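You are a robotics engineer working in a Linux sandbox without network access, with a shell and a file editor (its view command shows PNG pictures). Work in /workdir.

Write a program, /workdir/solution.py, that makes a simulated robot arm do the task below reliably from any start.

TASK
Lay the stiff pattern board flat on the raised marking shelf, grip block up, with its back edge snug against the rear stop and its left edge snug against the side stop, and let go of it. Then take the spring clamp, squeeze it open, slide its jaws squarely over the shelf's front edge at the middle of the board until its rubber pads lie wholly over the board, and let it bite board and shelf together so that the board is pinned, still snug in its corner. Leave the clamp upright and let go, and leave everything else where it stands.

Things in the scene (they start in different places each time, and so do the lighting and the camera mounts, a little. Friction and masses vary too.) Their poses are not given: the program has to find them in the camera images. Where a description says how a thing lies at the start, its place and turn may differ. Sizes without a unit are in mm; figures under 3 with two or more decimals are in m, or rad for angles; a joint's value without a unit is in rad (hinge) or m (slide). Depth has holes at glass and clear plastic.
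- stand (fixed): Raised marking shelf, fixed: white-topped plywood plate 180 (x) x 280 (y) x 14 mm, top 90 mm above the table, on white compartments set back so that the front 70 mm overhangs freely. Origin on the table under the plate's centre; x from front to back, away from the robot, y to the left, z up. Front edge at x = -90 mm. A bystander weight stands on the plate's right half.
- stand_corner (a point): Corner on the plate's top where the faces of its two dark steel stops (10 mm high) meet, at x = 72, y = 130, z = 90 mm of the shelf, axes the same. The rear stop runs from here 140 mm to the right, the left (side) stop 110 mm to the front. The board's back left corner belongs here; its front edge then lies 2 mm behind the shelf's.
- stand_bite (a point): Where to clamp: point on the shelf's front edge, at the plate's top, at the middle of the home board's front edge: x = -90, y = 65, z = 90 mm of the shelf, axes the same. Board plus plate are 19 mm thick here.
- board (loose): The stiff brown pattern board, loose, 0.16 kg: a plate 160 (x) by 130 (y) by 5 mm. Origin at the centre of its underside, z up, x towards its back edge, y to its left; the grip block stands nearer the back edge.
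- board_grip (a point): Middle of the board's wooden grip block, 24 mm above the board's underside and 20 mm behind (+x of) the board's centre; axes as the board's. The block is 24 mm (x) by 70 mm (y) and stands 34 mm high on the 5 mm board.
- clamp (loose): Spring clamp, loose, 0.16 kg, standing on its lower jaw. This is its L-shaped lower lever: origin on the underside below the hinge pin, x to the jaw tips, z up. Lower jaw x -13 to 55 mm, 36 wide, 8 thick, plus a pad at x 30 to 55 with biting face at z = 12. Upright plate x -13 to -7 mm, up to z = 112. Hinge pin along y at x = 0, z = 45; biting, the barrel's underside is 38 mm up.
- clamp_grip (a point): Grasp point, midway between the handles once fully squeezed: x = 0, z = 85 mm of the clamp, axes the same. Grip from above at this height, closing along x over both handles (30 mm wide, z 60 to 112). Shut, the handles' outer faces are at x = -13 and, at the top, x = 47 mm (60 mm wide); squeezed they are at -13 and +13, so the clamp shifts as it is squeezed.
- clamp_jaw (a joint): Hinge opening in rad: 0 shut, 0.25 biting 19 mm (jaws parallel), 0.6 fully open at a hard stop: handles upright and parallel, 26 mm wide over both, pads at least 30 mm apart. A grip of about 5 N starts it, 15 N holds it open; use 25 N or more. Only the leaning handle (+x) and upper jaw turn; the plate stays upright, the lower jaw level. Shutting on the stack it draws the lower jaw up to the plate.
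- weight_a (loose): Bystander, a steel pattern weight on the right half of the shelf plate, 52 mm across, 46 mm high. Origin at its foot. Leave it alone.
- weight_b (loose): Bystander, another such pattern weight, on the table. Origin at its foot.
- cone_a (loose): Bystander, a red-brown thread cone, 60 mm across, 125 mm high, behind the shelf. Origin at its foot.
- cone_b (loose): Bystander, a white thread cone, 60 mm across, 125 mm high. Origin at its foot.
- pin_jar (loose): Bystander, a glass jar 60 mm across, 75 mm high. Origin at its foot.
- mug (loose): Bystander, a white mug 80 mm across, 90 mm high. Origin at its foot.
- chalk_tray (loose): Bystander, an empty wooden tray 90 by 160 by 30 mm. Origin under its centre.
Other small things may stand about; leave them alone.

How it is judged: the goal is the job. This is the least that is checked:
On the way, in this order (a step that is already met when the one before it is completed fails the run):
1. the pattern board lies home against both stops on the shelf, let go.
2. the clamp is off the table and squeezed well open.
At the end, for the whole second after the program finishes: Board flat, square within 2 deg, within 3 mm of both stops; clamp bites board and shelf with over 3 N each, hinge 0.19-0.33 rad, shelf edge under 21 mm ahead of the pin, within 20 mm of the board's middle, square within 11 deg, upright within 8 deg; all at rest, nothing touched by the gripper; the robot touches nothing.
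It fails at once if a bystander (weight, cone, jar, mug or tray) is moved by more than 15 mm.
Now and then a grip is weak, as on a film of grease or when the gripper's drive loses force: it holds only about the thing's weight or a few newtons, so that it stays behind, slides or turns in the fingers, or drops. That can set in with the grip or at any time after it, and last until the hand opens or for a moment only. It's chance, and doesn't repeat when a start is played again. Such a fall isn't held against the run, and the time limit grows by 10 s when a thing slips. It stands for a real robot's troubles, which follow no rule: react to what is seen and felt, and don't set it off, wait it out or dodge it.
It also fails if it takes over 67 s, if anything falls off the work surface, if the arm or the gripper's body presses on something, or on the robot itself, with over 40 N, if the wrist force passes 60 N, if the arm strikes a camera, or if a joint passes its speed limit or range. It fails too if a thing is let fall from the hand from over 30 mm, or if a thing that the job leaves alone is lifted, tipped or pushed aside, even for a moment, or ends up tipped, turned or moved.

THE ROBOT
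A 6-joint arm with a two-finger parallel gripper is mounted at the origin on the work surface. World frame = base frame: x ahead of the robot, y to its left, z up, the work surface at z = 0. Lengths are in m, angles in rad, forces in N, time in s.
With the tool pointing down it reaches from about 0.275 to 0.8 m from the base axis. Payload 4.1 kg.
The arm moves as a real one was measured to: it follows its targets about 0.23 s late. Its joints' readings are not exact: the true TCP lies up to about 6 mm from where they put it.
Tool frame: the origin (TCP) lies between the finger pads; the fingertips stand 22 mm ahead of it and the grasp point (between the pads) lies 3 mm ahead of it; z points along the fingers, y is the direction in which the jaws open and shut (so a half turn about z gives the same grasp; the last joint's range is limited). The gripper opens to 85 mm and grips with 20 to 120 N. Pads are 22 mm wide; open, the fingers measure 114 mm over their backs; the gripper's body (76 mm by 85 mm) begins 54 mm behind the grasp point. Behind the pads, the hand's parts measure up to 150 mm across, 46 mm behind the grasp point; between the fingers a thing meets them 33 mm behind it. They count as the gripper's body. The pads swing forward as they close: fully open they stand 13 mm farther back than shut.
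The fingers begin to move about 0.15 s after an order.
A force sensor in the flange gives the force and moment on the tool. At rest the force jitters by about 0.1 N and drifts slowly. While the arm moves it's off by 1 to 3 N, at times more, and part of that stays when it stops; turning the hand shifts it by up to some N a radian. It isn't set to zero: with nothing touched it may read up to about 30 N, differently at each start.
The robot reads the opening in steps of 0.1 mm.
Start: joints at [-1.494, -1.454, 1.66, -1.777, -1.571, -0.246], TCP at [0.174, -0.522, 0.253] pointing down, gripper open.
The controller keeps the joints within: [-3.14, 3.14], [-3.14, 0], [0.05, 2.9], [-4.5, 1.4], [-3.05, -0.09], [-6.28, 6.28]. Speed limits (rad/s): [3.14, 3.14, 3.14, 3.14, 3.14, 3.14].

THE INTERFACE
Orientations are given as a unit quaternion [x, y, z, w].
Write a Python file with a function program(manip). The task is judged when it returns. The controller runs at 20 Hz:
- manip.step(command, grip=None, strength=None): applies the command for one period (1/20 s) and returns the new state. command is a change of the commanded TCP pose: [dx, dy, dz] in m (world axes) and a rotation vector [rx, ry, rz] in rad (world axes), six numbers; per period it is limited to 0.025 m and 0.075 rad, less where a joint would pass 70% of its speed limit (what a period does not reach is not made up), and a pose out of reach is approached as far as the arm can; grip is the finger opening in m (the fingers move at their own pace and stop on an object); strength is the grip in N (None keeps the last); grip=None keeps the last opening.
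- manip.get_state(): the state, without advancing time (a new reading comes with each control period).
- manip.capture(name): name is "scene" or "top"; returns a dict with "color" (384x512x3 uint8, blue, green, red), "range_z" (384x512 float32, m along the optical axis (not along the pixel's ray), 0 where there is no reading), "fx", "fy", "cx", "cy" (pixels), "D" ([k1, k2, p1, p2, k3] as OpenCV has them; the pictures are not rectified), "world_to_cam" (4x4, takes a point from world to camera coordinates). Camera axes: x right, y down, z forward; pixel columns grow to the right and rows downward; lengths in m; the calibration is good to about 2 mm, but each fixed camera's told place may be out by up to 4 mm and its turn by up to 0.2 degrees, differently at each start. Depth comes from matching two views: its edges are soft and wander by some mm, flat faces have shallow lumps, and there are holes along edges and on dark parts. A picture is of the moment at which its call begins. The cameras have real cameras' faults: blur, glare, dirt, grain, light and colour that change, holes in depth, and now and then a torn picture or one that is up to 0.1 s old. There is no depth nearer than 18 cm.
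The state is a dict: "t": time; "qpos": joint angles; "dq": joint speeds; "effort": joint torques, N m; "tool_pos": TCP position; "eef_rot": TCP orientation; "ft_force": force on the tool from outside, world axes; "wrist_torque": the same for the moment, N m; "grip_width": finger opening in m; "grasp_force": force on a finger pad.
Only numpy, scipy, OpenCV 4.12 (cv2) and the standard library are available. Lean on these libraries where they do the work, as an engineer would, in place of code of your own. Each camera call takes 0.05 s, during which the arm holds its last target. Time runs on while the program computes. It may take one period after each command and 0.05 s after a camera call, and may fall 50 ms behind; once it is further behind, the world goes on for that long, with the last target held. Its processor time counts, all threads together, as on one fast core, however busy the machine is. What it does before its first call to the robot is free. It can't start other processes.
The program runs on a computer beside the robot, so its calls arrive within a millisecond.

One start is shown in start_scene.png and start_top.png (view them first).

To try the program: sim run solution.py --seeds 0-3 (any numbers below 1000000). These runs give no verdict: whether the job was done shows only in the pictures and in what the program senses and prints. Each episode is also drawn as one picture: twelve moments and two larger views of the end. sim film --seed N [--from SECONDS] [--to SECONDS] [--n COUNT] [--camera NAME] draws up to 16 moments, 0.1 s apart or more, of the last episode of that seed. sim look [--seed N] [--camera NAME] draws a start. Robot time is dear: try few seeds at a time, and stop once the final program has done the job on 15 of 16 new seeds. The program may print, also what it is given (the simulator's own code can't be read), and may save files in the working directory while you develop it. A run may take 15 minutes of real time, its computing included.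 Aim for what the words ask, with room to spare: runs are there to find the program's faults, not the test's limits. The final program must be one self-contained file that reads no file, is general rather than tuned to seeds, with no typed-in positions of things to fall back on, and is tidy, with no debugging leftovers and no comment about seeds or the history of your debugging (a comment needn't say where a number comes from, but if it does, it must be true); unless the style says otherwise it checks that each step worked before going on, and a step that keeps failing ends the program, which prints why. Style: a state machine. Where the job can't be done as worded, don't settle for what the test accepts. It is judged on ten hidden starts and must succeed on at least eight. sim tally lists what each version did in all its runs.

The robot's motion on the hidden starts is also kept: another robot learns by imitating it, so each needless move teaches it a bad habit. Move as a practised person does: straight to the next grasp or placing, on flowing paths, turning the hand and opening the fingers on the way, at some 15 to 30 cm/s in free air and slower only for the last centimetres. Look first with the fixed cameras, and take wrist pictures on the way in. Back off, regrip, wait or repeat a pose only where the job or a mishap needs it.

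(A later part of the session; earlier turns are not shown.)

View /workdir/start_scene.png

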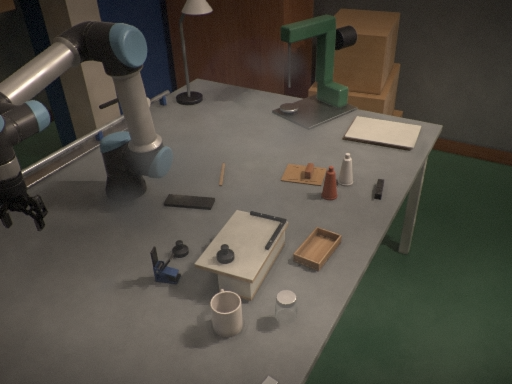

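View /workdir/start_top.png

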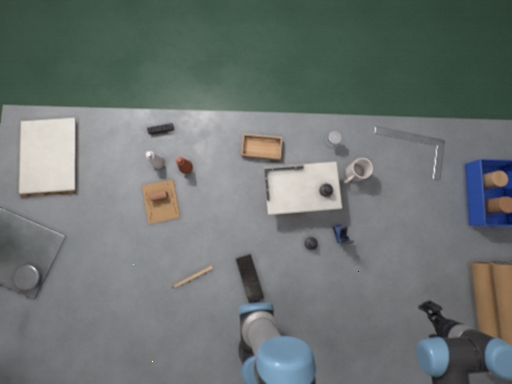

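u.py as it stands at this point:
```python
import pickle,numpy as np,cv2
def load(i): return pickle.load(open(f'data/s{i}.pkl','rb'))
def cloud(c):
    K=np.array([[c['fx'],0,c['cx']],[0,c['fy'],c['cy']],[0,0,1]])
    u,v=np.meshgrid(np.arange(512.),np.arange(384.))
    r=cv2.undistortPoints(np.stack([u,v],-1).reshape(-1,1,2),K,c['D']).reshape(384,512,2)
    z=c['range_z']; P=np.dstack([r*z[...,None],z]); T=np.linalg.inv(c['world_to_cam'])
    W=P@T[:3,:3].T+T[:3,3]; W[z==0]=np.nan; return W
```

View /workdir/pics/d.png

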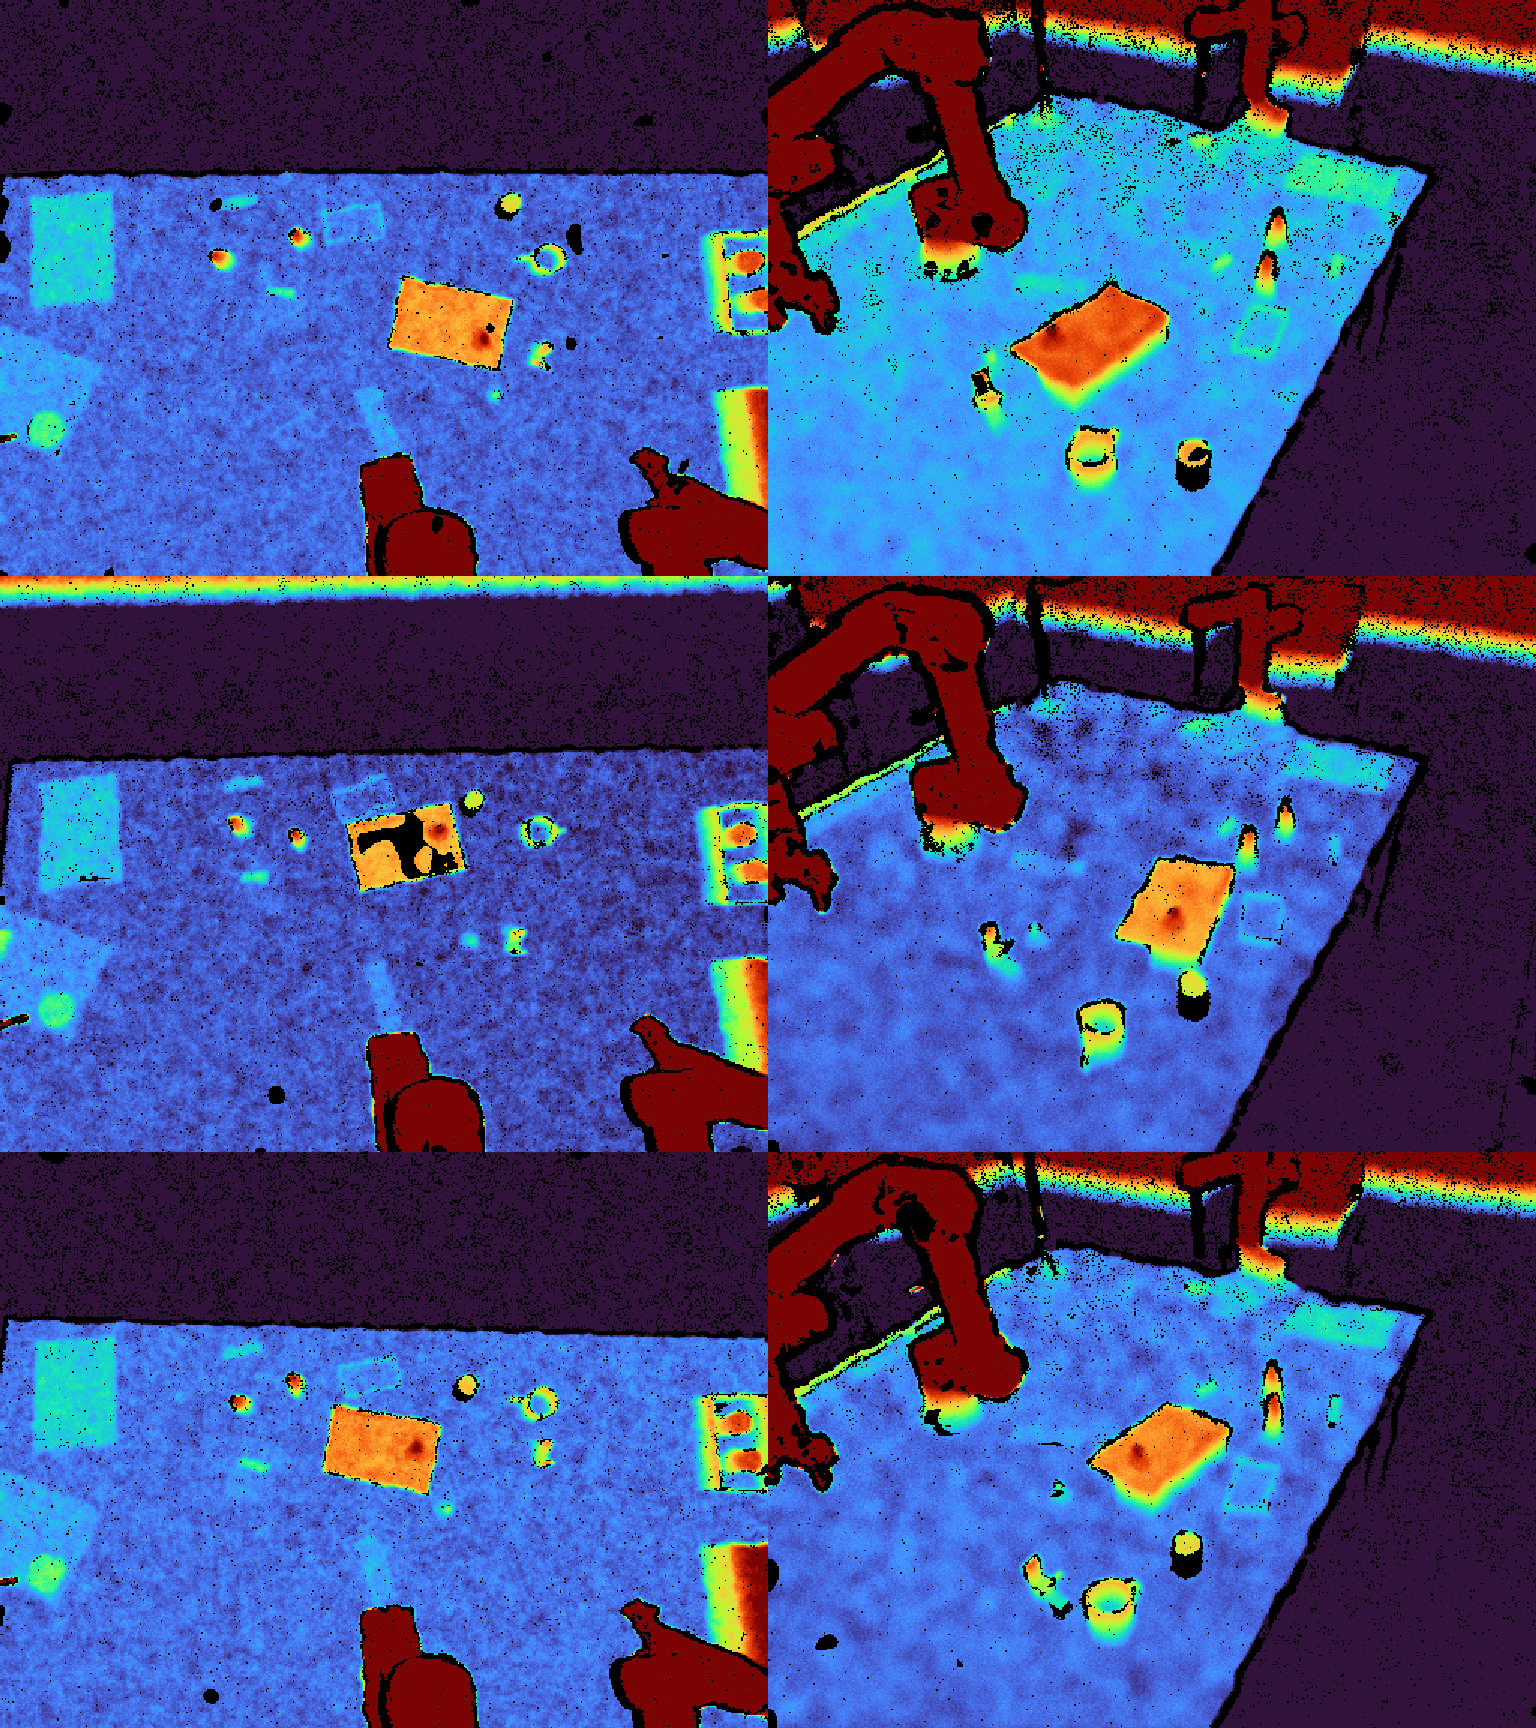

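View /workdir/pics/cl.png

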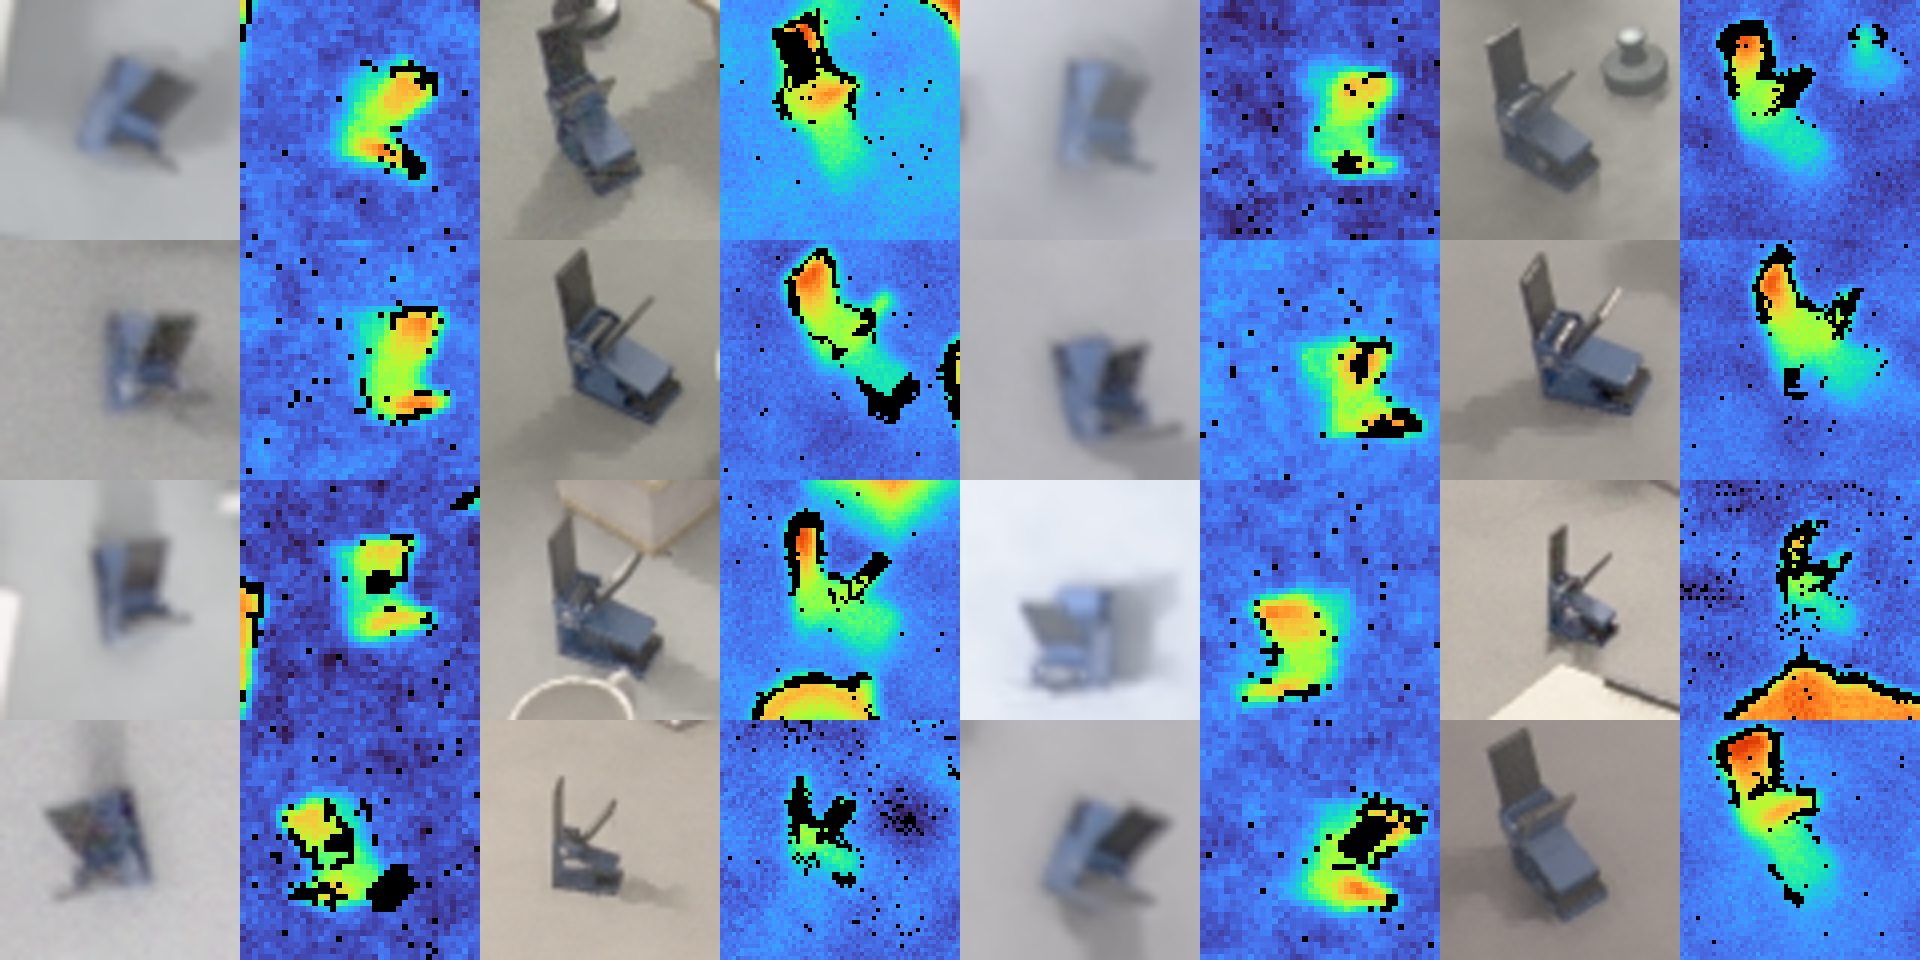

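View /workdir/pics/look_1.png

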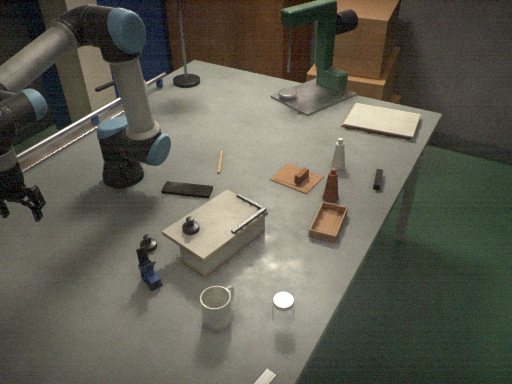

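```bash
cd /workdir; cat > part_vision.py <<'E'
"""Lay the pattern board home on the marking shelf and pin it with the spring clamp.

The fixed cameras give every pose to some millimetres; the wrist force sensor finds the rest.
Lengths are in m, angles in rad, forces in N.
"""
from collections import deque, namedtuple

import cv2
import numpy as np
from scipy.ndimage import gaussian_filter1d, map_coordinates
from scipy.optimize import least_squares
from scipy.spatial.transform import Rotation

cv2.setNumThreads(1)

# ---------------------------------------------------------------- the things

SHELF_SIZE = (0.180, 0.280)
SHELF_TOP = 0.090
SHELF_UNDERSIDE = 0.076
BOARD_SIZE = (0.160, 0.130)
BOARD_THICKNESS = 0.005
BOARD_HOME = (-0.008, 0.065)        # the home board's centre, on the shelf
BLOCK_X = 0.020                     # the grip block's middle, on the board
BLOCK_WIDTH = 0.024
BITE = (-0.090, 0.065)              # where to clamp, on the shelf
CLAMP_HINGE = np.array([0.0, 0.0, 0.045])
CLAMP_OPEN_ANGLE = 0.6
CLAMP_BITE_ANGLE = 0.25
REACH = (0.275, 0.80)

UP = np.array([0.0, 0.0, 1.0])


def wrap(angle, period=2 * np.pi):
    return (angle + period / 2) % period - period / 2


class Pose(namedtuple("Pose", "x y z yaw")):
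    """A level frame in the world."""

    def along(self, x, y, z=0.0):
        """World direction of a vector given in this frame."""
        c, s = np.cos(self.yaw), np.sin(self.yaw)
        return np.stack(np.broadcast_arrays(c * x - s * y, s * x + c * y, z), -1)

    def point(self, x=0.0, y=0.0, z=0.0):
        """World position of a point given in this frame."""
        return self.along(x, y, z) + self[:3]

    def local(self, point):
        """Position in this frame of a world point."""
        return Pose(0, 0, 0, -self.yaw).along(*(np.asarray(point) - self[:3]).T)


# ---------------------------------------------------------------- seeing

CELL = 0.005
GRID_X, GRID_Y = np.meshgrid(np.arange(0.10, 0.90, CELL), np.arange(-0.80, 0.80, CELL))
GRID_IN_REACH = np.abs(np.hypot(GRID_X, GRID_Y) - np.mean(REACH)) < np.ptp(REACH) / 2 + 0.02


class View:
    """A fixed camera's picture, the median of a few frames, balanced so that the table is grey."""

    def __init__(self, frames):
        first = frames[0]
        self.matrix = np.array([[first["fx"], 0, first["cx"]], [0, first["fy"], first["cy"]], [0, 0, 1]])
        self.distortion = np.asarray(first["D"], float)
        self.rotation = first["world_to_cam"][:3, :3]
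        self.translation = first["world_to_cam"][:3, 3]
        self.centre = -self.rotation.T @ self.translation
        self.rvec = cv2.Rodrigues(self.rotation)[0]
        self.shift = np.zeros(2)
        colour = self._median([f["color"] for f in frames]).astype(np.float32)
        self.depth = self._median([f["range_z"] for f in frames])

        table = np.stack([GRID_X, GRID_Y, 0 * GRID_X], -1)[GRID_IN_REACH][::37]
        pixels = self.project(table)
        self.colour = colour / np.median(self.sample(colour, pixels), axis=0)
        measured = self.sample(self.depth, pixels, cv2.INTER_NEAREST)
        expected = table @ self.rotation[2] + self.translation[2]
        self.depth = self.depth / np.median((measured / expected)[measured > 0])

    @staticmethod
    def _median(images):
        if len(images) == 1:
            return images[0]
        a, b, c = images
        return np.maximum(np.minimum(a, b), np.minimum(np.maximum(a, b), c))

    @staticmethod
    def sample(image, pixels, interpolation=cv2.INTER_LINEAR):
        """Image values at an array of pixels; zero outside the picture."""
        grid = np.float32(pixels if pixels.ndim == 3 else pixels[None])
        values = cv2.remap(image, grid, None, interpolation)
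        return values if pixels.ndim == 3 else values[0]

    def project(self, points):
        pixels = cv2.projectPoints(points.reshape(-1, 3), self.rvec, self.translation,
                                   self.matrix, self.distortion)[0]
        return pixels.reshape(points.shape[:-1] + (2,)) + self.shift

    def heights(self, points, pixels):
        """Height of the surface seen in the direction of each point; NaN where depth has a hole."""
        depth = self.sample(self.depth, pixels, cv2.INTER_NEAREST)
        share = depth / (points @ self.rotation[2] + self.translation[2])
        return np.where(depth > 0, self.centre[2] + share * (points[..., 2] - self.centre[2]), np.nan)

    def plan(self, z):
        """Colour and surface height, drawn on the world grid at height z."""
        points = np.stack([GRID_X, GRID_Y, np.full_like(GRID_X, z)], -1)
        knots = np.float32(self.project(points.reshape(len(points) // 4, 4, -1, 4, 3).mean((1, 3))))
        pixels = cv2.resize(knots, GRID_X.shape[::-1])
        return self.sample(self.colour, pixels), self.heights(points, pixels)


def brownness(colour):
    return (colour[..., 2] - colour[..., 0]) / (colour.sum(-1) + 0.3)


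def brightness(colour):
    return colour.mean(-1)


def find_rectangle(evidence, size, z):
    """The rectangle best filled by a grid of evidence (0 to 1), and its score (1 at best)."""
    half = int(np.hypot(*size) / 2 / CELL) + 5
    offsets = np.arange(-half, half + 1) * CELL
    cells = np.stack(np.meshgrid(offsets, offsets, 0.0), -1).reshape(-1, 3)
    evidence = np.float32(evidence)
    filled = cv2.blur(evidence, (int(min(size) / CELL),) * 2) * GRID_IN_REACH
    padded = np.pad(evidence, half + 10)
    templates = {}
    for yaw in np.radians(np.arange(-90, 90, 5)):
        x, y, _ = np.abs(Pose(0, 0, 0, yaw).local(cells)).T
        outside = np.maximum(x - size[0] / 2, y - size[1] / 2)
        inside, rim = outside < 0, (outside > 0) & (outside < 0.02)
        templates[yaw] = np.float32(inside / inside.sum() - 0.5 * rim / rim.sum()).reshape(len(offsets), -1)
    best, best_score = None, 0.0
    for _ in range(3):
        _, peak, _, (col, row) = cv2.minMaxLoc(np.float32(filled))
        if peak < 0.4:
            break
        filled[max(row - 10, 0):row + 11, max(col - 10, 0):col + 11] = 0
        window = padded[row:row + 2 * half + 21, col:col + 2 * half + 21]
        for yaw, template in templates.items():
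            _, score, _, (dc, dr) = cv2.minMaxLoc(cv2.matchTemplate(window, template, cv2.TM_CCORR))
            if score > best_score:
                x, y = GRID_X[row, col] + (dc - 10) * CELL, GRID_Y[row, col] + (dr - 10) * CELL
                best, best_score = Pose(x, y, z, yaw), score
    return best, best_score


def outline(*segments):
    """Points every 5 mm on anticlockwise edges (x0, y0, x1, y1), and their outward normals."""
    points, normals = [], []
    for segment in segments:
        start, end = np.reshape(segment, (2, 2))
        length = np.linalg.norm(end - start)
        count = int(length / 0.005)
        points.append(np.linspace(start, end, count))
        normals.append(np.tile([end[1] - start[1], start[0] - end[0]], (count, 1)) / length)
    return np.vstack(points), np.vstack(normals)


SHELF_EDGES = outline((-0.090, 0.130, -0.090, -0.130), (-0.080, -0.140, 0.080, -0.140),
                      (0.090, -0.130, 0.090, -0.025), (-0.048, 0.140, -0.083, 0.140))
BOARD_EDGES = outline((-0.080, 0.057, -0.080, -0.057), (-0.072, -0.065, 0.072, -0.065),
                      (0.080, -0.057, 0.080, 0.057), (0.072, 0.065, -0.072, 0.065))


def fit_edges(view, pose, edges, feature, spans=(0.016, 0.007)):
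    """Refine a pose so that its edges lie where the feature drops; also the share of edge that agrees."""
    points, normals = edges
    lever = points[:, 0] * normals[:, 1] - points[:, 1] * normals[:, 0]
    design = np.column_stack([normals, lever, np.ones(len(points))])    # slide, turn, and blur's swelling
    for span in spans:
        steps = np.arange(-span, span + 0.001, 0.002)
        probes = points[:, None] + normals[:, None] * steps[:, None]
        rough = feature(view.sample(view.colour, view.project(pose.point(probes[..., 0], probes[..., 1]))))
        drop = -gaussian_filter1d(gaussian_filter1d(rough, 1.0, axis=0), 1.0, axis=1, order=1, mode="nearest")
        rows, peak = np.arange(len(drop)), drop[:, 1:-1].argmax(1) + 1
        before, at, after = (drop[rows, peak + k] for k in (-1, 0, 1))
        between = np.clip((after - before) / np.maximum(2 * (2 * at - before - after), 1e-9), -1, 1)
        offsets = steps[peak] + 0.002 * between
        clear = at > 0.25 * np.percentile(at, 75)
        fit = least_squares(lambda p: (design[clear] @ p - offsets[clear]) * 1000, np.zeros(4),
                            lambda p: design[clear] * 1000, loss="soft_l1", f_scale=0.5, ftol=1e-4)
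        pose = Pose(*pose.point(*fit.x[:2]), pose.yaw + fit.x[2])
    return pose, np.sum(np.abs(fit.fun) < 1.5) / len(points)


def box(x0, x1, half_width, z0, z1):
    return np.array([(x, y, z) for x in (x0, x1) for y in (-half_width, half_width) for z in (z0, z1)])


def shut_clamp_parts():
    """The shut clamp as a list of boxes' corners."""
    def hinged(corners, angle):
        return Rotation.from_rotvec([0, angle, 0]).apply(corners - CLAMP_HINGE) + CLAMP_HINGE

    return np.array([box(-0.013, 0.055, 0.018, 0.0, 0.008), box(0.030, 0.055, 0.016, 0.008, 0.012),
                     box(-0.013, -0.007, 0.015, 0.0, 0.112), box(-0.013, 0.008, 0.018, 0.036, 0.053),
                     hinged(box(0.0, 0.055, 0.015, 0.034, 0.043), CLAMP_BITE_ANGLE),
                     hinged(box(0.007, 0.013, 0.015, 0.045, 0.112), CLAMP_OPEN_ANGLE)])


CLAMP_STANDING = shut_clamp_parts()


class Silhouette:
    """Compares a model's outline with the dark shapes round a place in one view."""
    HALF, PLAY, FINE = 40, 12, 3

    def __init__(self, view, place):
        self.view = view
        self.middle = np.round(view.project(place))
        side = 2 * (self.HALF + self.PLAY) + 1
        red = cv2.getRectSubPix(np.ascontiguousarray(view.colour[..., 2]), (side, side), tuple(self.middle))
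        self.slopes = self._slopes(-np.log(np.clip(red / np.median(red), 0.25, 1.0)))

    @staticmethod
    def _slopes(image):
        image = cv2.GaussianBlur(np.float32(image), (0, 0), 0.9)
        return np.dstack([cv2.Sobel(image, -1, 1, 0), cv2.Sobel(image, -1, 0, 1)])

    def match(self, corners):
        """How well the outline fits, and the shift in pixels at which it fits best."""
        pixels = self.view.project(corners) - self.middle
        low = np.maximum(np.floor(pixels.min((0, 1))) - 3, -self.HALF).astype(int)
        high = np.minimum(np.ceil(pixels.max((0, 1))) + 4, self.HALF + 1).astype(int)
        mask = np.zeros(tuple((high - low)[::-1] * self.FINE), np.float32)
        for part in ((pixels - low + 0.5) * self.FINE - 0.5) * 16:
            cv2.fillConvexPoly(mask, cv2.convexHull(np.int32(part)), 1.0, shift=4)
        template = self._slopes(cv2.resize(mask, tuple(high - low), interpolation=cv2.INTER_AREA))
        (c0, r0), (c1, r1) = low + self.HALF, high + self.HALF + 2 * self.PLAY
        scores = cv2.matchTemplate(self.slopes[r0:r1, c0:c1], template, cv2.TM_CCORR_NORMED)
        _, score, _, (col, row) = cv2.minMaxLoc(scores[1:-1, 1:-1])
        around = scores[row:row + 3, col:col + 3]
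        between = [(c - a) / max(2 * (2 * b - a - c), 1e-6) for a, b, c in (around[1], around[:, 1])]
        return score, np.array([col, row]) + 1 - self.PLAY + np.clip(between, -1, 1)


def find_shelf(top, scene):
    """The shelf's pose. Both views are then shifted to agree on it, which halves their errors' effect."""
    colour, height = top.plan(SHELF_TOP)
    level = np.abs(height - SHELF_TOP) < 0.02
    level_aside = np.abs(scene.plan(SHELF_TOP)[1] - SHELF_TOP) < 0.02
    rough, score = find_rectangle(level | (np.isnan(height) & level_aside), SHELF_SIZE, SHELF_TOP)
    if score < 0.6:
        return None
    above, share = fit_edges(top, rough, SHELF_EDGES, brightness)
    aside, share_aside = fit_edges(scene, above, SHELF_EDGES, lambda colour: colour[..., 0])
    print('  shelf',round(score,2),np.round(above,4),round(share,2),np.round(np.subtract(aside,above)*[1e3,1e3,1,57.3],1),round(share_aside,2))
    if share < 0.4:
        return None
    pose = above
    if share_aside > 0.4:
        pose = Pose(*(0.65 * above.point() + 0.35 * aside.point()), above.yaw)
        for view, seen in ((top, above), (scene, aside)):
            view.shift = view.shift + view.project(seen.point()) - view.project(pose.point())
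    return pose._replace(z=0.0)


def find_board(top, scene):
    """The pose of the board's underside, on the table or on the shelf."""
    found = []
    for floor in (0.0, SHELF_TOP):
        colour, height = top.plan(floor + BOARD_THICKNESS)
        brown = np.clip(brownness(colour) / 0.06 - 0.5, 0, 1) * ~(np.abs(height - floor - 0.01) > 0.04)
        found.append(find_rectangle(brown, BOARD_SIZE, floor + BOARD_THICKNESS))
    rough, score = max(found, key=lambda candidate: candidate[1])
    if score < 0.6:
        return None
    pose, share = fit_edges(top, rough, BOARD_EDGES, brownness)
    x, y = np.meshgrid(np.linspace(-0.008, 0.008, 5), np.linspace(-0.03, 0.03, 13))

    def block_height(side):
        points = pose.point(side * BLOCK_X + x, y, 0.034)
        return np.nanmean([view.heights(points, view.project(points)) for view in (top, scene)])

    print('  board',np.round([f[1] for f in found],2),np.round(pose,4),round(share,2),np.round([block_height(1),block_height(-1)],3))
    turn = 0.0 if block_height(1) > block_height(-1) else np.pi
    return Pose(pose.x, pose.y, pose.z - BOARD_THICKNESS, wrap(pose.yaw + turn))


def find_blue(top, z):
    """The place of the bluest low thing within reach."""
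    colour, height = top.plan(z)
    blue = (colour[..., 0] - colour[..., 2]) / (colour.sum(-1) + 0.5)
    tall = cv2.dilate(np.uint8(height > 0.17), np.ones((9, 9)))
    blue = cv2.GaussianBlur(np.float32(blue * (tall == 0) * GRID_IN_REACH), (0, 0), 3.0)
    _, peak, _, (col, row) = cv2.minMaxLoc(blue)
    print('  blue',round(peak,3))
    return np.array([GRID_X[row, col], GRID_Y[row, col], z])


def fit_clamp(views, place, parts):
    """Fit a model to the clamp near a place: its pose and the score (1 at best)."""
    silhouettes = [Silhouette(view, place) for view in views]
    middle = parts.mean((0, 1))

    def attempt(yaw):
        pose = Pose(0, 0, 0, yaw)
        pose = Pose(*(place - pose.along(*middle))[:2], 0.0, yaw)
        scores, shifts = zip(*(s.match(pose.point(*np.moveaxis(parts, -1, 0))) for s in silhouettes))
        return np.mean(scores), pose, shifts, scores

    def slide(pose, shifts):
        here = pose.point(*middle)
        rates = [(view.project(here + 0.001 * np.eye(3)[:2]) - view.project(here)).T * 1000 for view in views]
        print('    ',[np.round(np.linalg.solve(r,s)*1000,1) for r,s in zip(rates,shifts)])
        return np.append(np.linalg.lstsq(np.vstack(rates), np.concatenate(shifts))[0], 0.0)

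    _, pose, shifts, _ = max(map(attempt, np.radians(np.arange(-180, 180, 15))), key=lambda a: a[0])
    place = place + slide(pose, shifts)
    score, pose, shifts, sc = max(map(attempt, pose.yaw + np.radians(np.arange(-12, 13, 2))), key=lambda a: a[0])
    print('  clamp',np.round(sc,2),np.degrees(pose.yaw))
    return Pose(*(pose.point() + slide(pose, shifts)), wrap(pose.yaw)), score
E
cat > tv.py <<'E'
import sys,time
from u import load
from part_vision import *
tiles=[]
def draw(view,polys,c,s,hull=False):
    p=view.project(c); k=300/(2*s)
    M=np.array([[k,0,150-k*p[0]],[0,k,150-k*p[1]]])
    im=cv2.warpAffine(np.uint8(np.clip((view.colour/2)**.7*255,0,255)),M,(300,300),flags=cv2.INTER_CUBIC)
    for P in polys:
        q=np.int32(((view.project(P)-p)*k+150)*16)
        cv2.polylines(im,[cv2.convexHull(q)],True,(0,255,0),1,cv2.LINE_AA,4)
    return im
def rect(p,size,z): return p.point(np.array([1,1,-1,-1])*size[0]/2,np.array([1,-1,-1,1])*size[1]/2,z)
for i in sys.argv[1:]:
    d=load(i); print(i); t=[time.process_time()]
    top,scene=View(d['top'][:3]),View(d['scene'][:3]); t.append(time.process_time())
    sh=find_shelf(top,scene); t.append(time.process_time())
    b=find_board(top,scene); t.append(time.process_time())
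    c,sc=fit_clamp((top,scene),find_blue(top,.03),CLAMP_STANDING); t.append(time.process_time())
    print('  ',np.round(c,3),np.round(np.diff(t),3))
    C=c.point(*np.moveaxis(CLAMP_STANDING,-1,0))
    tiles.append(np.hstack([draw(v,[rect(sh,SHELF_SIZE,.09)],sh.point(0,0,.09),60) for v in (top,scene)]+[draw(v,[rect(b,BOARD_SIZE,.005),b.point(*box(.008,.032,.035,.005,.039).T)],b.point(),40) for v in (top,scene)]+[draw(v,C,c.point(.01,0,.05),s) for v,s in ((top,20),(scene,30))]))
cv2.imwrite('pics/fit.png',np.vstack(tiles))
E
OMP_NUM_THREADS=1 python3 tv.py 0 1 2 3 4 5 6 7
```

View /workdir/pics/fit.png

```text
0
Traceback (most recent call last):
  File "/workdir/tv.py", line 16, in <module>
    top,scene=View(d['top'][:3]),View(d['scene'][:3]); t.append(time.process_time())
              ~~~~^^^^^^^^^^^^^^
  File "/workdir/part_vision.py", line 79, in __init__
    pixels = self.project(table)
  File "/workdir/part_vision.py", line 100, in project
    pixels = cv2.projectPoints(points.reshape(-1, 3), self.rvec, self.translation,
             ~~~~~~~~~~~~~~~~~^^^^^^^^^^^^^^^^^^^^^^^^^^^^^^^^^^^^^^^^^^^^^^^^^^^^
cv2.error: OpenCV(4.12.0) /io/opencv/modules/calib3d/src/calibration_base.cpp:1490: error: (-215:Assertion failed) npoints >= 0 && (depth == CV_32F || depth == CV_64F) in function 'projectPoints'
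```

```text
The path /workdir/pics/fit.png does not exist. Please provide a valid path.
```

```bash
cd /workdir; sed -i 's/cv2.projectPoints(points.reshape(-1, 3), self.rvec, self.translation,/cv2.projectPoints(np.ascontiguousarray(points).reshape(-1, 3), self.rvec, self.translation,/' part_vision.py; OMP_NUM_THREADS=1 python3 tv.py 0 1 2 3 4 5 6 7
```

View /workdir/pics/fit.png

```text
0
  shelf 0.92 [ 0.5207 -0.141   0.09   -0.2127] 1.0 [-10.2   6.    0.   -0.2] 1.0
  board [0.96 0.  ] [ 0.5841  0.3024  0.005  -0.1006] 1.0 [0.027 0.004]
  blue 0.094
     [array([-2.6, -3.9]), array([-4.4, -8.9])]
  clamp [0.69 0.68] -26.0
     [array([0.7, 2.5]), array([ 0.3, -1.1])]
   [ 0.421 -0.364  0.    -0.454] [0.114 0.527 0.326 0.406]
1
  shelf 0.9 [ 0.65   -0.0199  0.09    0.2008] 1.0 [  5.8 -10.2   0.   -0.2] 0.99
  board [0.99 0.  ] [0.5674 0.3777 0.005  0.0106] 1.0 [0.039 0.009]
  blue 0.074
     [array([ 0.7, -7.6]), array([ 1.7, -8.6])]
  clamp [0.85 0.75] -6.000000000000001
     [array([0. , 0.7]), array([-0.5, -1. ])]
   [ 0.389 -0.302  0.    -0.105] [0.015 0.439 0.327 0.397]
2
  shelf 0.93 [ 0.5888  0.0307  0.09   -0.1822] 1.0 [-5.9  4.9  0.   0.2] 1.0
  board [0.95 0.  ] [ 0.5222  0.3737  0.005  -0.2542] 1.0 [0.033 0.004]
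  blue 0.087
     [array([-1.5, -7.6]), array([ 1.3, -6.6])]
  clamp [0.73 0.77] 0.0
     [array([-2.4, -0. ]), array([0.7, 0.4])]
   [ 0.568 -0.396  0.     0.   ] [0.011 0.435 0.322 0.409]
3
  shelf 0.94 [ 0.582  -0.1131  0.09    0.0353] 1.0 [ 0.5 -0.6  0.  -0.1] 1.0
  board [0.96 0.  ] [ 0.4842  0.3313  0.005  -0.3257] 1.0 [0.029 0.003]
  blue 0.104
     [array([-3.9, -6.2]), array([-1.6, -5.1])]
  clamp [0.8  0.73] 13.0
     [array([-0.9, -0.4]), array([0.7, 0.2])]
   [ 0.496 -0.434  0.     0.227] [0.012 0.437 0.338 0.43 ]
4
  shelf 0.92 [ 0.542  -0.0405  0.09   -0.1874] 1.0 [-7.2 -0.4  0.   0. ] 0.81
  board [0.96 0.  ] [ 0.489   0.4318  0.005  -0.2714] 1.0 [0.031 0.005]
  blue 0.061
     [array([ 5.8, -4.6]), array([ 1.8, -8.2])]
  clamp [0.69 0.76] 8.0
     [array([1. , 1.4]), array([-0.8, -0.8])]
   [ 0.596 -0.284  0.     0.14 ] [0.013 0.458 0.327 0.403]
5
  shelf 0.92 [ 0.5651  0.1184  0.09   -0.0948] 1.0 [-1.4 -4.9  0.   0.1] 1.0
  board [0.96 0.  ] [ 0.3263 -0.2765  0.005  -0.4375] 1.0 [0.033 0.006]
  blue 0.071
     [array([-6.8,  1.9]), array([-7.1,  2.8])]
  clamp [0.75 0.85] 4.0
     [array([ 0.1, -0.9]), array([ 0.5, -0.2])]
   [0.391 0.455 0.    0.07 ] [0.011 0.438 0.328 0.383]
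6
  shelf 0.95 [ 0.5208 -0.0399  0.09   -0.0495] 1.0 [ 1.1  1.   0.  -0.2] 1.0
  board [0.95 0.  ] [ 0.5034 -0.4857  0.005  -0.2178] 1.0 [0.031 0.004]
  blue 0.069
     [array([-4.3,  7.7]), array([-6.5, 11.7])]
  clamp [0.8  0.85] 17.0
     [array([ 1., -1.]), array([-1.8,  2.9])]
   [0.444 0.423 0.    0.297] [0.011 0.434 0.33  0.381]
7
  shelf 0.91 [ 0.5401 -0.0632  0.09   -0.1185] 1.0 [-3.4  5.5  0.  -0.3] 1.0
  board [0.96 0.  ] [0.5148 0.4564 0.005  0.288 ] 1.0 [0.035 0.005]
  blue 0.1
     [array([-6.9, -4.1]), array([-8.7, -9.5])]
  clamp [0.75 0.79] -23.999999999999996
     [array([0.7, 2.3]), array([ 0.9, -0.9])]
   [ 0.487 -0.455  0.    -0.419] [0.012 0.463 0.416 0.505]
```

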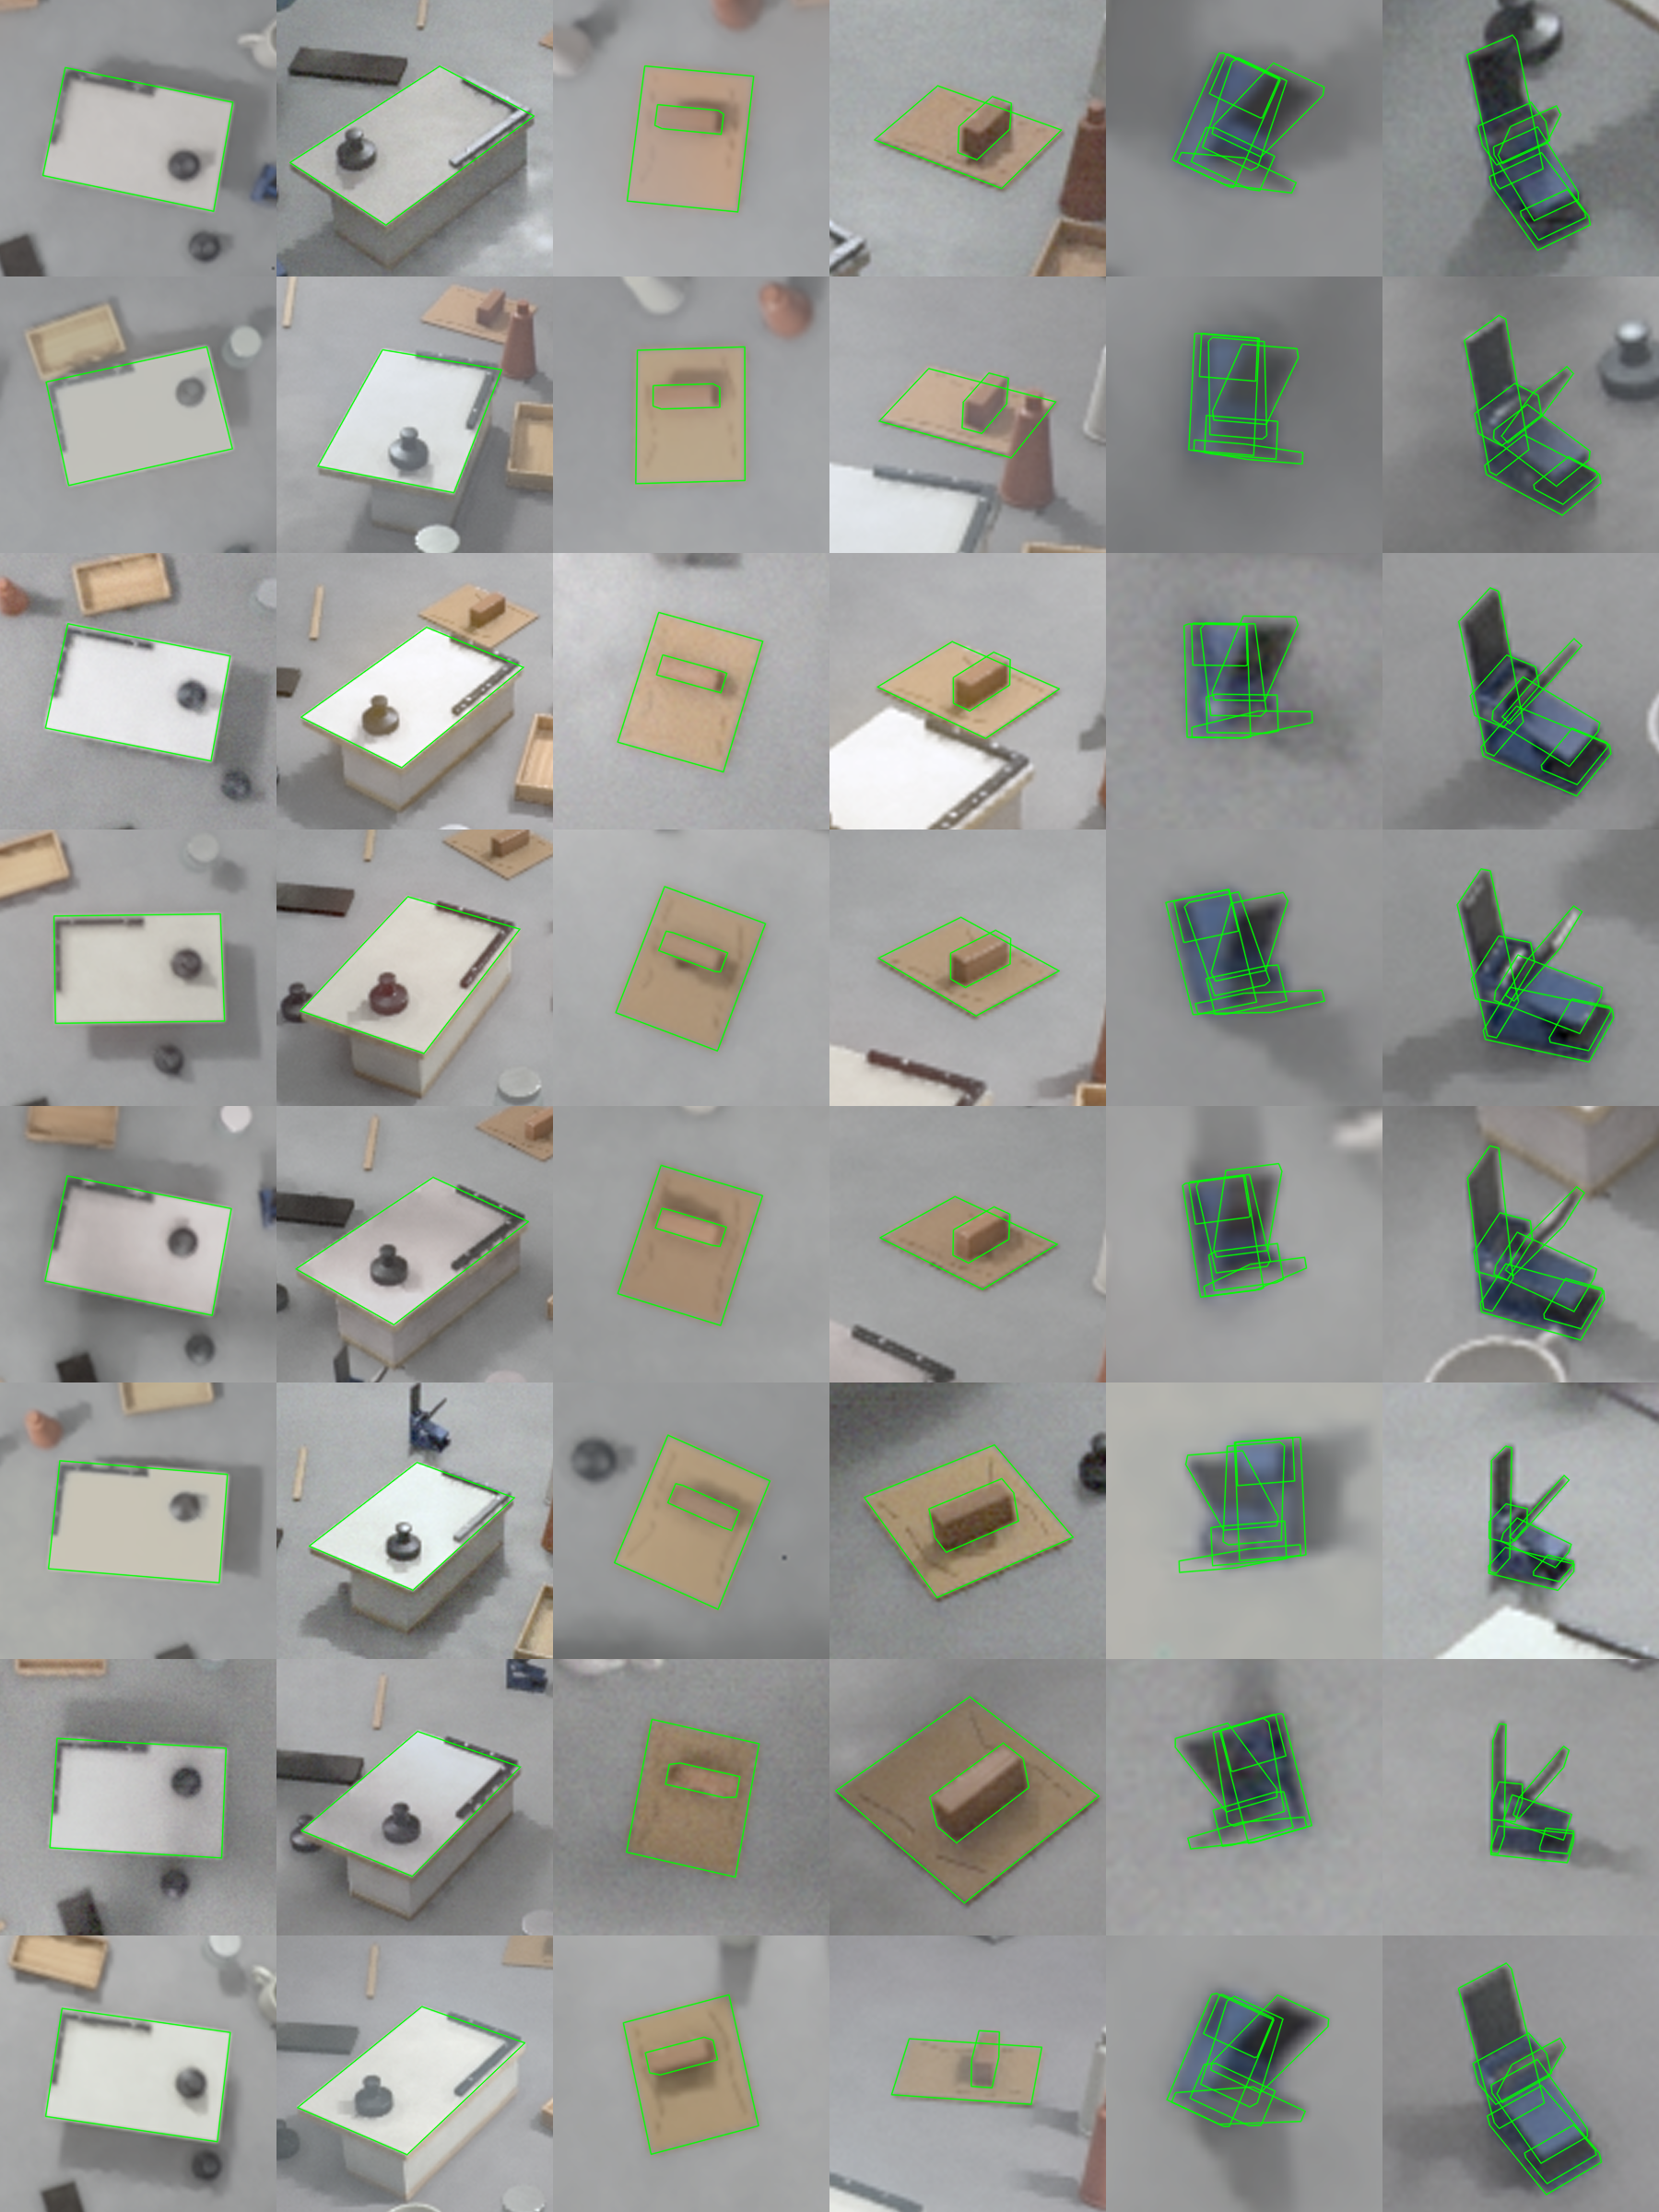

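```bash
cd /workdir; OMP_NUM_THREADS=1 python3 -m cProfile -s tottime tv.py 0 1 2 3 | grep -A14 tottime
cat > part_arm.py <<'E'


# ---------------------------------------------------------------- moving

PERIOD = 0.05
FAST = 0.28                         # m/s in free air
ACCELERATION = 0.7
TURN_RATE = 0.9
Waypoint = namedtuple("Waypoint", "point speed", defaults=[FAST])


def pointing_down(yaw):
    """Tool orientation with the fingers down and the jaws closing along the heading yaw."""
    return Rotation.from_euler("xz", [np.pi, yaw + np.pi / 2])


def plan_path(start, waypoints, turn, end_speed):
    """Per period, the position along a path with rounded corners and the share of the turn made."""
    corners = np.array([start] + [w.point for w in waypoints])
    legs = np.diff(corners, axis=0)
    lengths = np.maximum(np.linalg.norm(legs, axis=1), 1e-6)
    points, caps = [corners[0]], [FAST]
    share = np.linspace(0, 1, 25)[1:, None]
    for i, waypoint in enumerate(waypoints):
        corner = corners[i + 1]
        cut = min(0.06, lengths[i] / 2, lengths[i + 1] / 2) if i + 1 < len(legs) else 0.0
        entry = corner - legs[i] / lengths[i] * cut
        points.extend(points[-1] + share * (entry - points[-1]))
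        caps.extend([waypoint.speed] * len(share))
        if cut:
            leave = corner + legs[i + 1] / lengths[i + 1] * cut
            bend = np.linalg.norm((leave - corner) - (corner - entry)) / cut
            points.extend((1 - share) ** 2 * entry + 2 * share * (1 - share) * corner + share ** 2 * leave)
            limit = np.sqrt(2 * ACCELERATION * cut / max(bend, 1e-3))
            caps.extend(np.minimum(np.repeat([waypoint.speed, waypoints[i + 1].speed], len(share) // 2), limit))
    points, speeds = np.array(points), np.array(caps)
    gaps = np.maximum(np.linalg.norm(np.diff(points, axis=0), axis=1), 1e-9)
    distance = np.append(0, np.cumsum(gaps))
    first, last = (lengths[0] / 2, lengths[-1]) if len(legs) > 2 else (0.0, 0.0)
    turned = np.clip((distance - first) / max(distance[-1] - first - last, 1e-6), 0, 1)
    turned = turned * turned * (3 - 2 * turned)
    speeds[1:] = np.minimum(speeds[1:], TURN_RATE * gaps / np.maximum(turn * np.diff(turned), 1e-12))
    speeds[0], speeds[-1] = 0.0, end_speed
    for i, gap in enumerate(gaps):
        speeds[i + 1] = min(speeds[i + 1], np.sqrt(speeds[i] ** 2 + 2 * ACCELERATION * gap))
    for i, gap in reversed(list(enumerate(gaps))):
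        speeds[i] = min(speeds[i], np.sqrt(speeds[i + 1] ** 2 + 2 * ACCELERATION * gap))
    times = np.append(0, np.cumsum(2 * gaps / (speeds[1:] + speeds[:-1])))
    ticks = np.linspace(0, times[-1], int(times[-1] / PERIOD) + 2)[1:]
    return np.column_stack([np.interp(ticks, times, c) for c in points.T]), np.interp(ticks, times, turned)
E
cat > part_exp.py <<'E'

import pickle
def program(manip):
    L=[]; s=manip.get_state()
    S=dict(p=s['tool_pos'].copy(),R=Rotation.from_quat(s['eef_rot']),s=s,tag='')
    def step(p=None,R=None,grip=None,strength=None):
        p=S['p'] if p is None else p; R=S['R'] if R is None else R
        S['s']=manip.step(np.r_[p-S['p'],(R*S['R'].inv()).as_rotvec()],grip,strength); S['p']=np.array(p); S['R']=R
        L.append(dict(S['s'],cmd=S['p'],tag=S['tag'],g=grip))
    def go(ws,yaw=None,grip=None):
        R0=S['R']; rv=np.zeros(3) if yaw is None else (pointing_down(yaw)*R0.inv()).as_rotvec()
        for p,u in zip(*plan_path(S['p'],ws,np.linalg.norm(rv),0)): step(p,Rotation.from_rotvec(rv*u)*R0,grip)
    def wait(n,**k):
        for _ in range(n): step(**k)
    def feel(d,v,dist,thr):
        f0=S['s']['ft_force'].copy()
        for _ in range(int(dist/v/.05)):
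            step(S['p']+d*v*.05)
            if -(S['s']['ft_force']-f0)@d>thr: break
        wait(10)
    W=Waypoint
    fr=[(manip.capture('top'),manip.capture('scene')) for _ in range(3)]
    top,scene=View([f[0] for f in fr]),View([f[1] for f in fr])
    sh=find_shelf(top,scene); b=find_board(top,scene); c,_=fit_clamp((top,scene),find_blue(top,.03),CLAMP_STANDING)
    S['tag']='toboard'; g=b.point(.02,0,.035)
    go([W(np.r_[g[:2],.22]),W(g+.03*UP),W(g,.08)],b.yaw,.055); wait(6)
    S['tag']='close'; wait(16,grip=0.0,strength=40)
    S['tag']='carry'; h=sh.point(BOARD_HOME[0]+.02-.012,BOARD_HOME[1]-.012,.09+.035)
    go([W(np.r_[g[:2],.20]),W(np.r_[h[:2],.20]),W(h+.008*UP)],sh.yaw); wait(8)
    S['tag']='down'; feel(-UP,.008,.02,4); go([W(S['s']['tool_pos']+.001*UP)]); wait(8)
    S['tag']='x'; feel(sh.along(1,0),.008,.03,5); go([W(S['p']-sh.along(.002,0))]); wait(8)
    S['tag']='y'; feel(sh.along(0,1),.008,.03,5); go([W(S['p']-sh.along(0,.002))]); wait(8)
    home=S['s']['tool_pos'].copy(); print('home err',sh.local(home)-[.012,.065,.125])
    S['tag']='open'; wait(10,grip=.055)
    S['tag']='toclamp'; g=c.point(.017,0,.088)
    go([W(np.r_[home[:2],.21]),W(np.r_[g[:2],.21]),W(g,.15)],c.yaw,.085); wait(8)
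    caps=[manip.capture('top'),manip.capture('scene')]
    S['tag']='squeeze'
    for w in np.r_[np.linspace(.085,.02,22),[.0]*10]:
        step(c.point(min(.017,max(0,-.013+w/2)),0,.088),grip=w,strength=40)
    S['tag']='carry2'; x=sh.local(home)[0]-.102; z=.088+.076-.012-.0055
    a=sh.point(x-.07,.065,z)
    go([W(np.r_[S['p'][:2],.24]),W(np.r_[a[:2],.24]),W(a)],sh.yaw); wait(8)
    caps+=[manip.capture('top'),manip.capture('scene')]
    S['tag']='insert'; feel(sh.along(1,0),.025,.062,4)
    S['tag']='up'; feel(UP,.008,.015,3)
    caps+=[manip.capture('top'),manip.capture('scene')]
    S['tag']='release'; p0=S['p']
    for w in np.r_[np.linspace(.026,.075,22),[.075]*8]:
        step(p0+sh.along(min(.012,(w-.026)/2),0),grip=w)
    S['tag']='away'; go([W(S['p']+.08*UP)]); wait(6)
    caps+=[manip.capture('top'),manip.capture('scene')]
    pickle.dump((L,sh,b,c,caps) and (L,tuple(sh),caps),open('/workdir/data/exp.pkl','wb'))
E
cat part_vision.py part_arm.py part_exp.py > exp.py; sim run exp.py --seeds 3
```

```text
   ncalls  tottime  percall  cumtime  percall filename:lineno(function)
     1160    4.229    0.004    4.229    0.004 {matchTemplate}
        8    0.136    0.017    0.186    0.023 part_vision.py:66(__init__)
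      532    0.130    0.000    0.130    0.000 {projectPoints}
        1    0.086    0.086    0.086    0.086 {imwrite}
       24    0.071    0.003    0.154    0.006 tv.py:5(draw)
      505    0.060    0.000    0.060    0.000 {built-in method marshal.loads}
    91/88    0.058    0.001    0.064    0.001 {built-in method _imp.create_dynamic}
       24    0.057    0.002    0.057    0.002 {warpAffine}
     3775    0.057    0.000    0.057    0.000 {method 'reduce' of 'numpy.ufunc' objects}
        4    0.052    0.013    0.052    0.013 {built-in method _pickle.load}
      296    0.043    0.000    1.576    0.005 part_vision.py:228(match)
       12    0.033    0.003    2.931    0.244 part_vision.py:126(find_rectangle)
     1068    0.030    0.000    0.031    0.000 shape_base.py:380(stack)
       16    0.029    0.002    0.029    0.002 part_vision.py:85(_median)
seed 3: stopped at 27.77 s: the force at the wrist passed 60 N (27.77 s, 0.59 s of it while the program computed)
  peaks (forces smoothed over 0.04 s; joint_speed as a share of its limit): {'wrist_N': 60.34, 'joint_speed': 0.26}
  printed:
      shelf 0.94 [ 0.582  -0.1131  0.09    0.0353] 1.0 [ 0.5 -0.6  0.  -0.1] 1.0
      board [0.96 0.  ] [ 0.4842  0.3313  0.005  -0.3257] 1.0 [0.029 0.003]
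      blue 0.104
         [array([-3.9, -6.2]), array([-1.6, -5.1])]
      clamp [0.8  0.73] 13.0
         [array([-0.9, -0.4]), array([0.7, 0.2])]
    home err [-0.00059643 -0.00261745  0.00093337]
seed 3 drawn, picture: /workdir/pics/film_9_3.png
1 run
```

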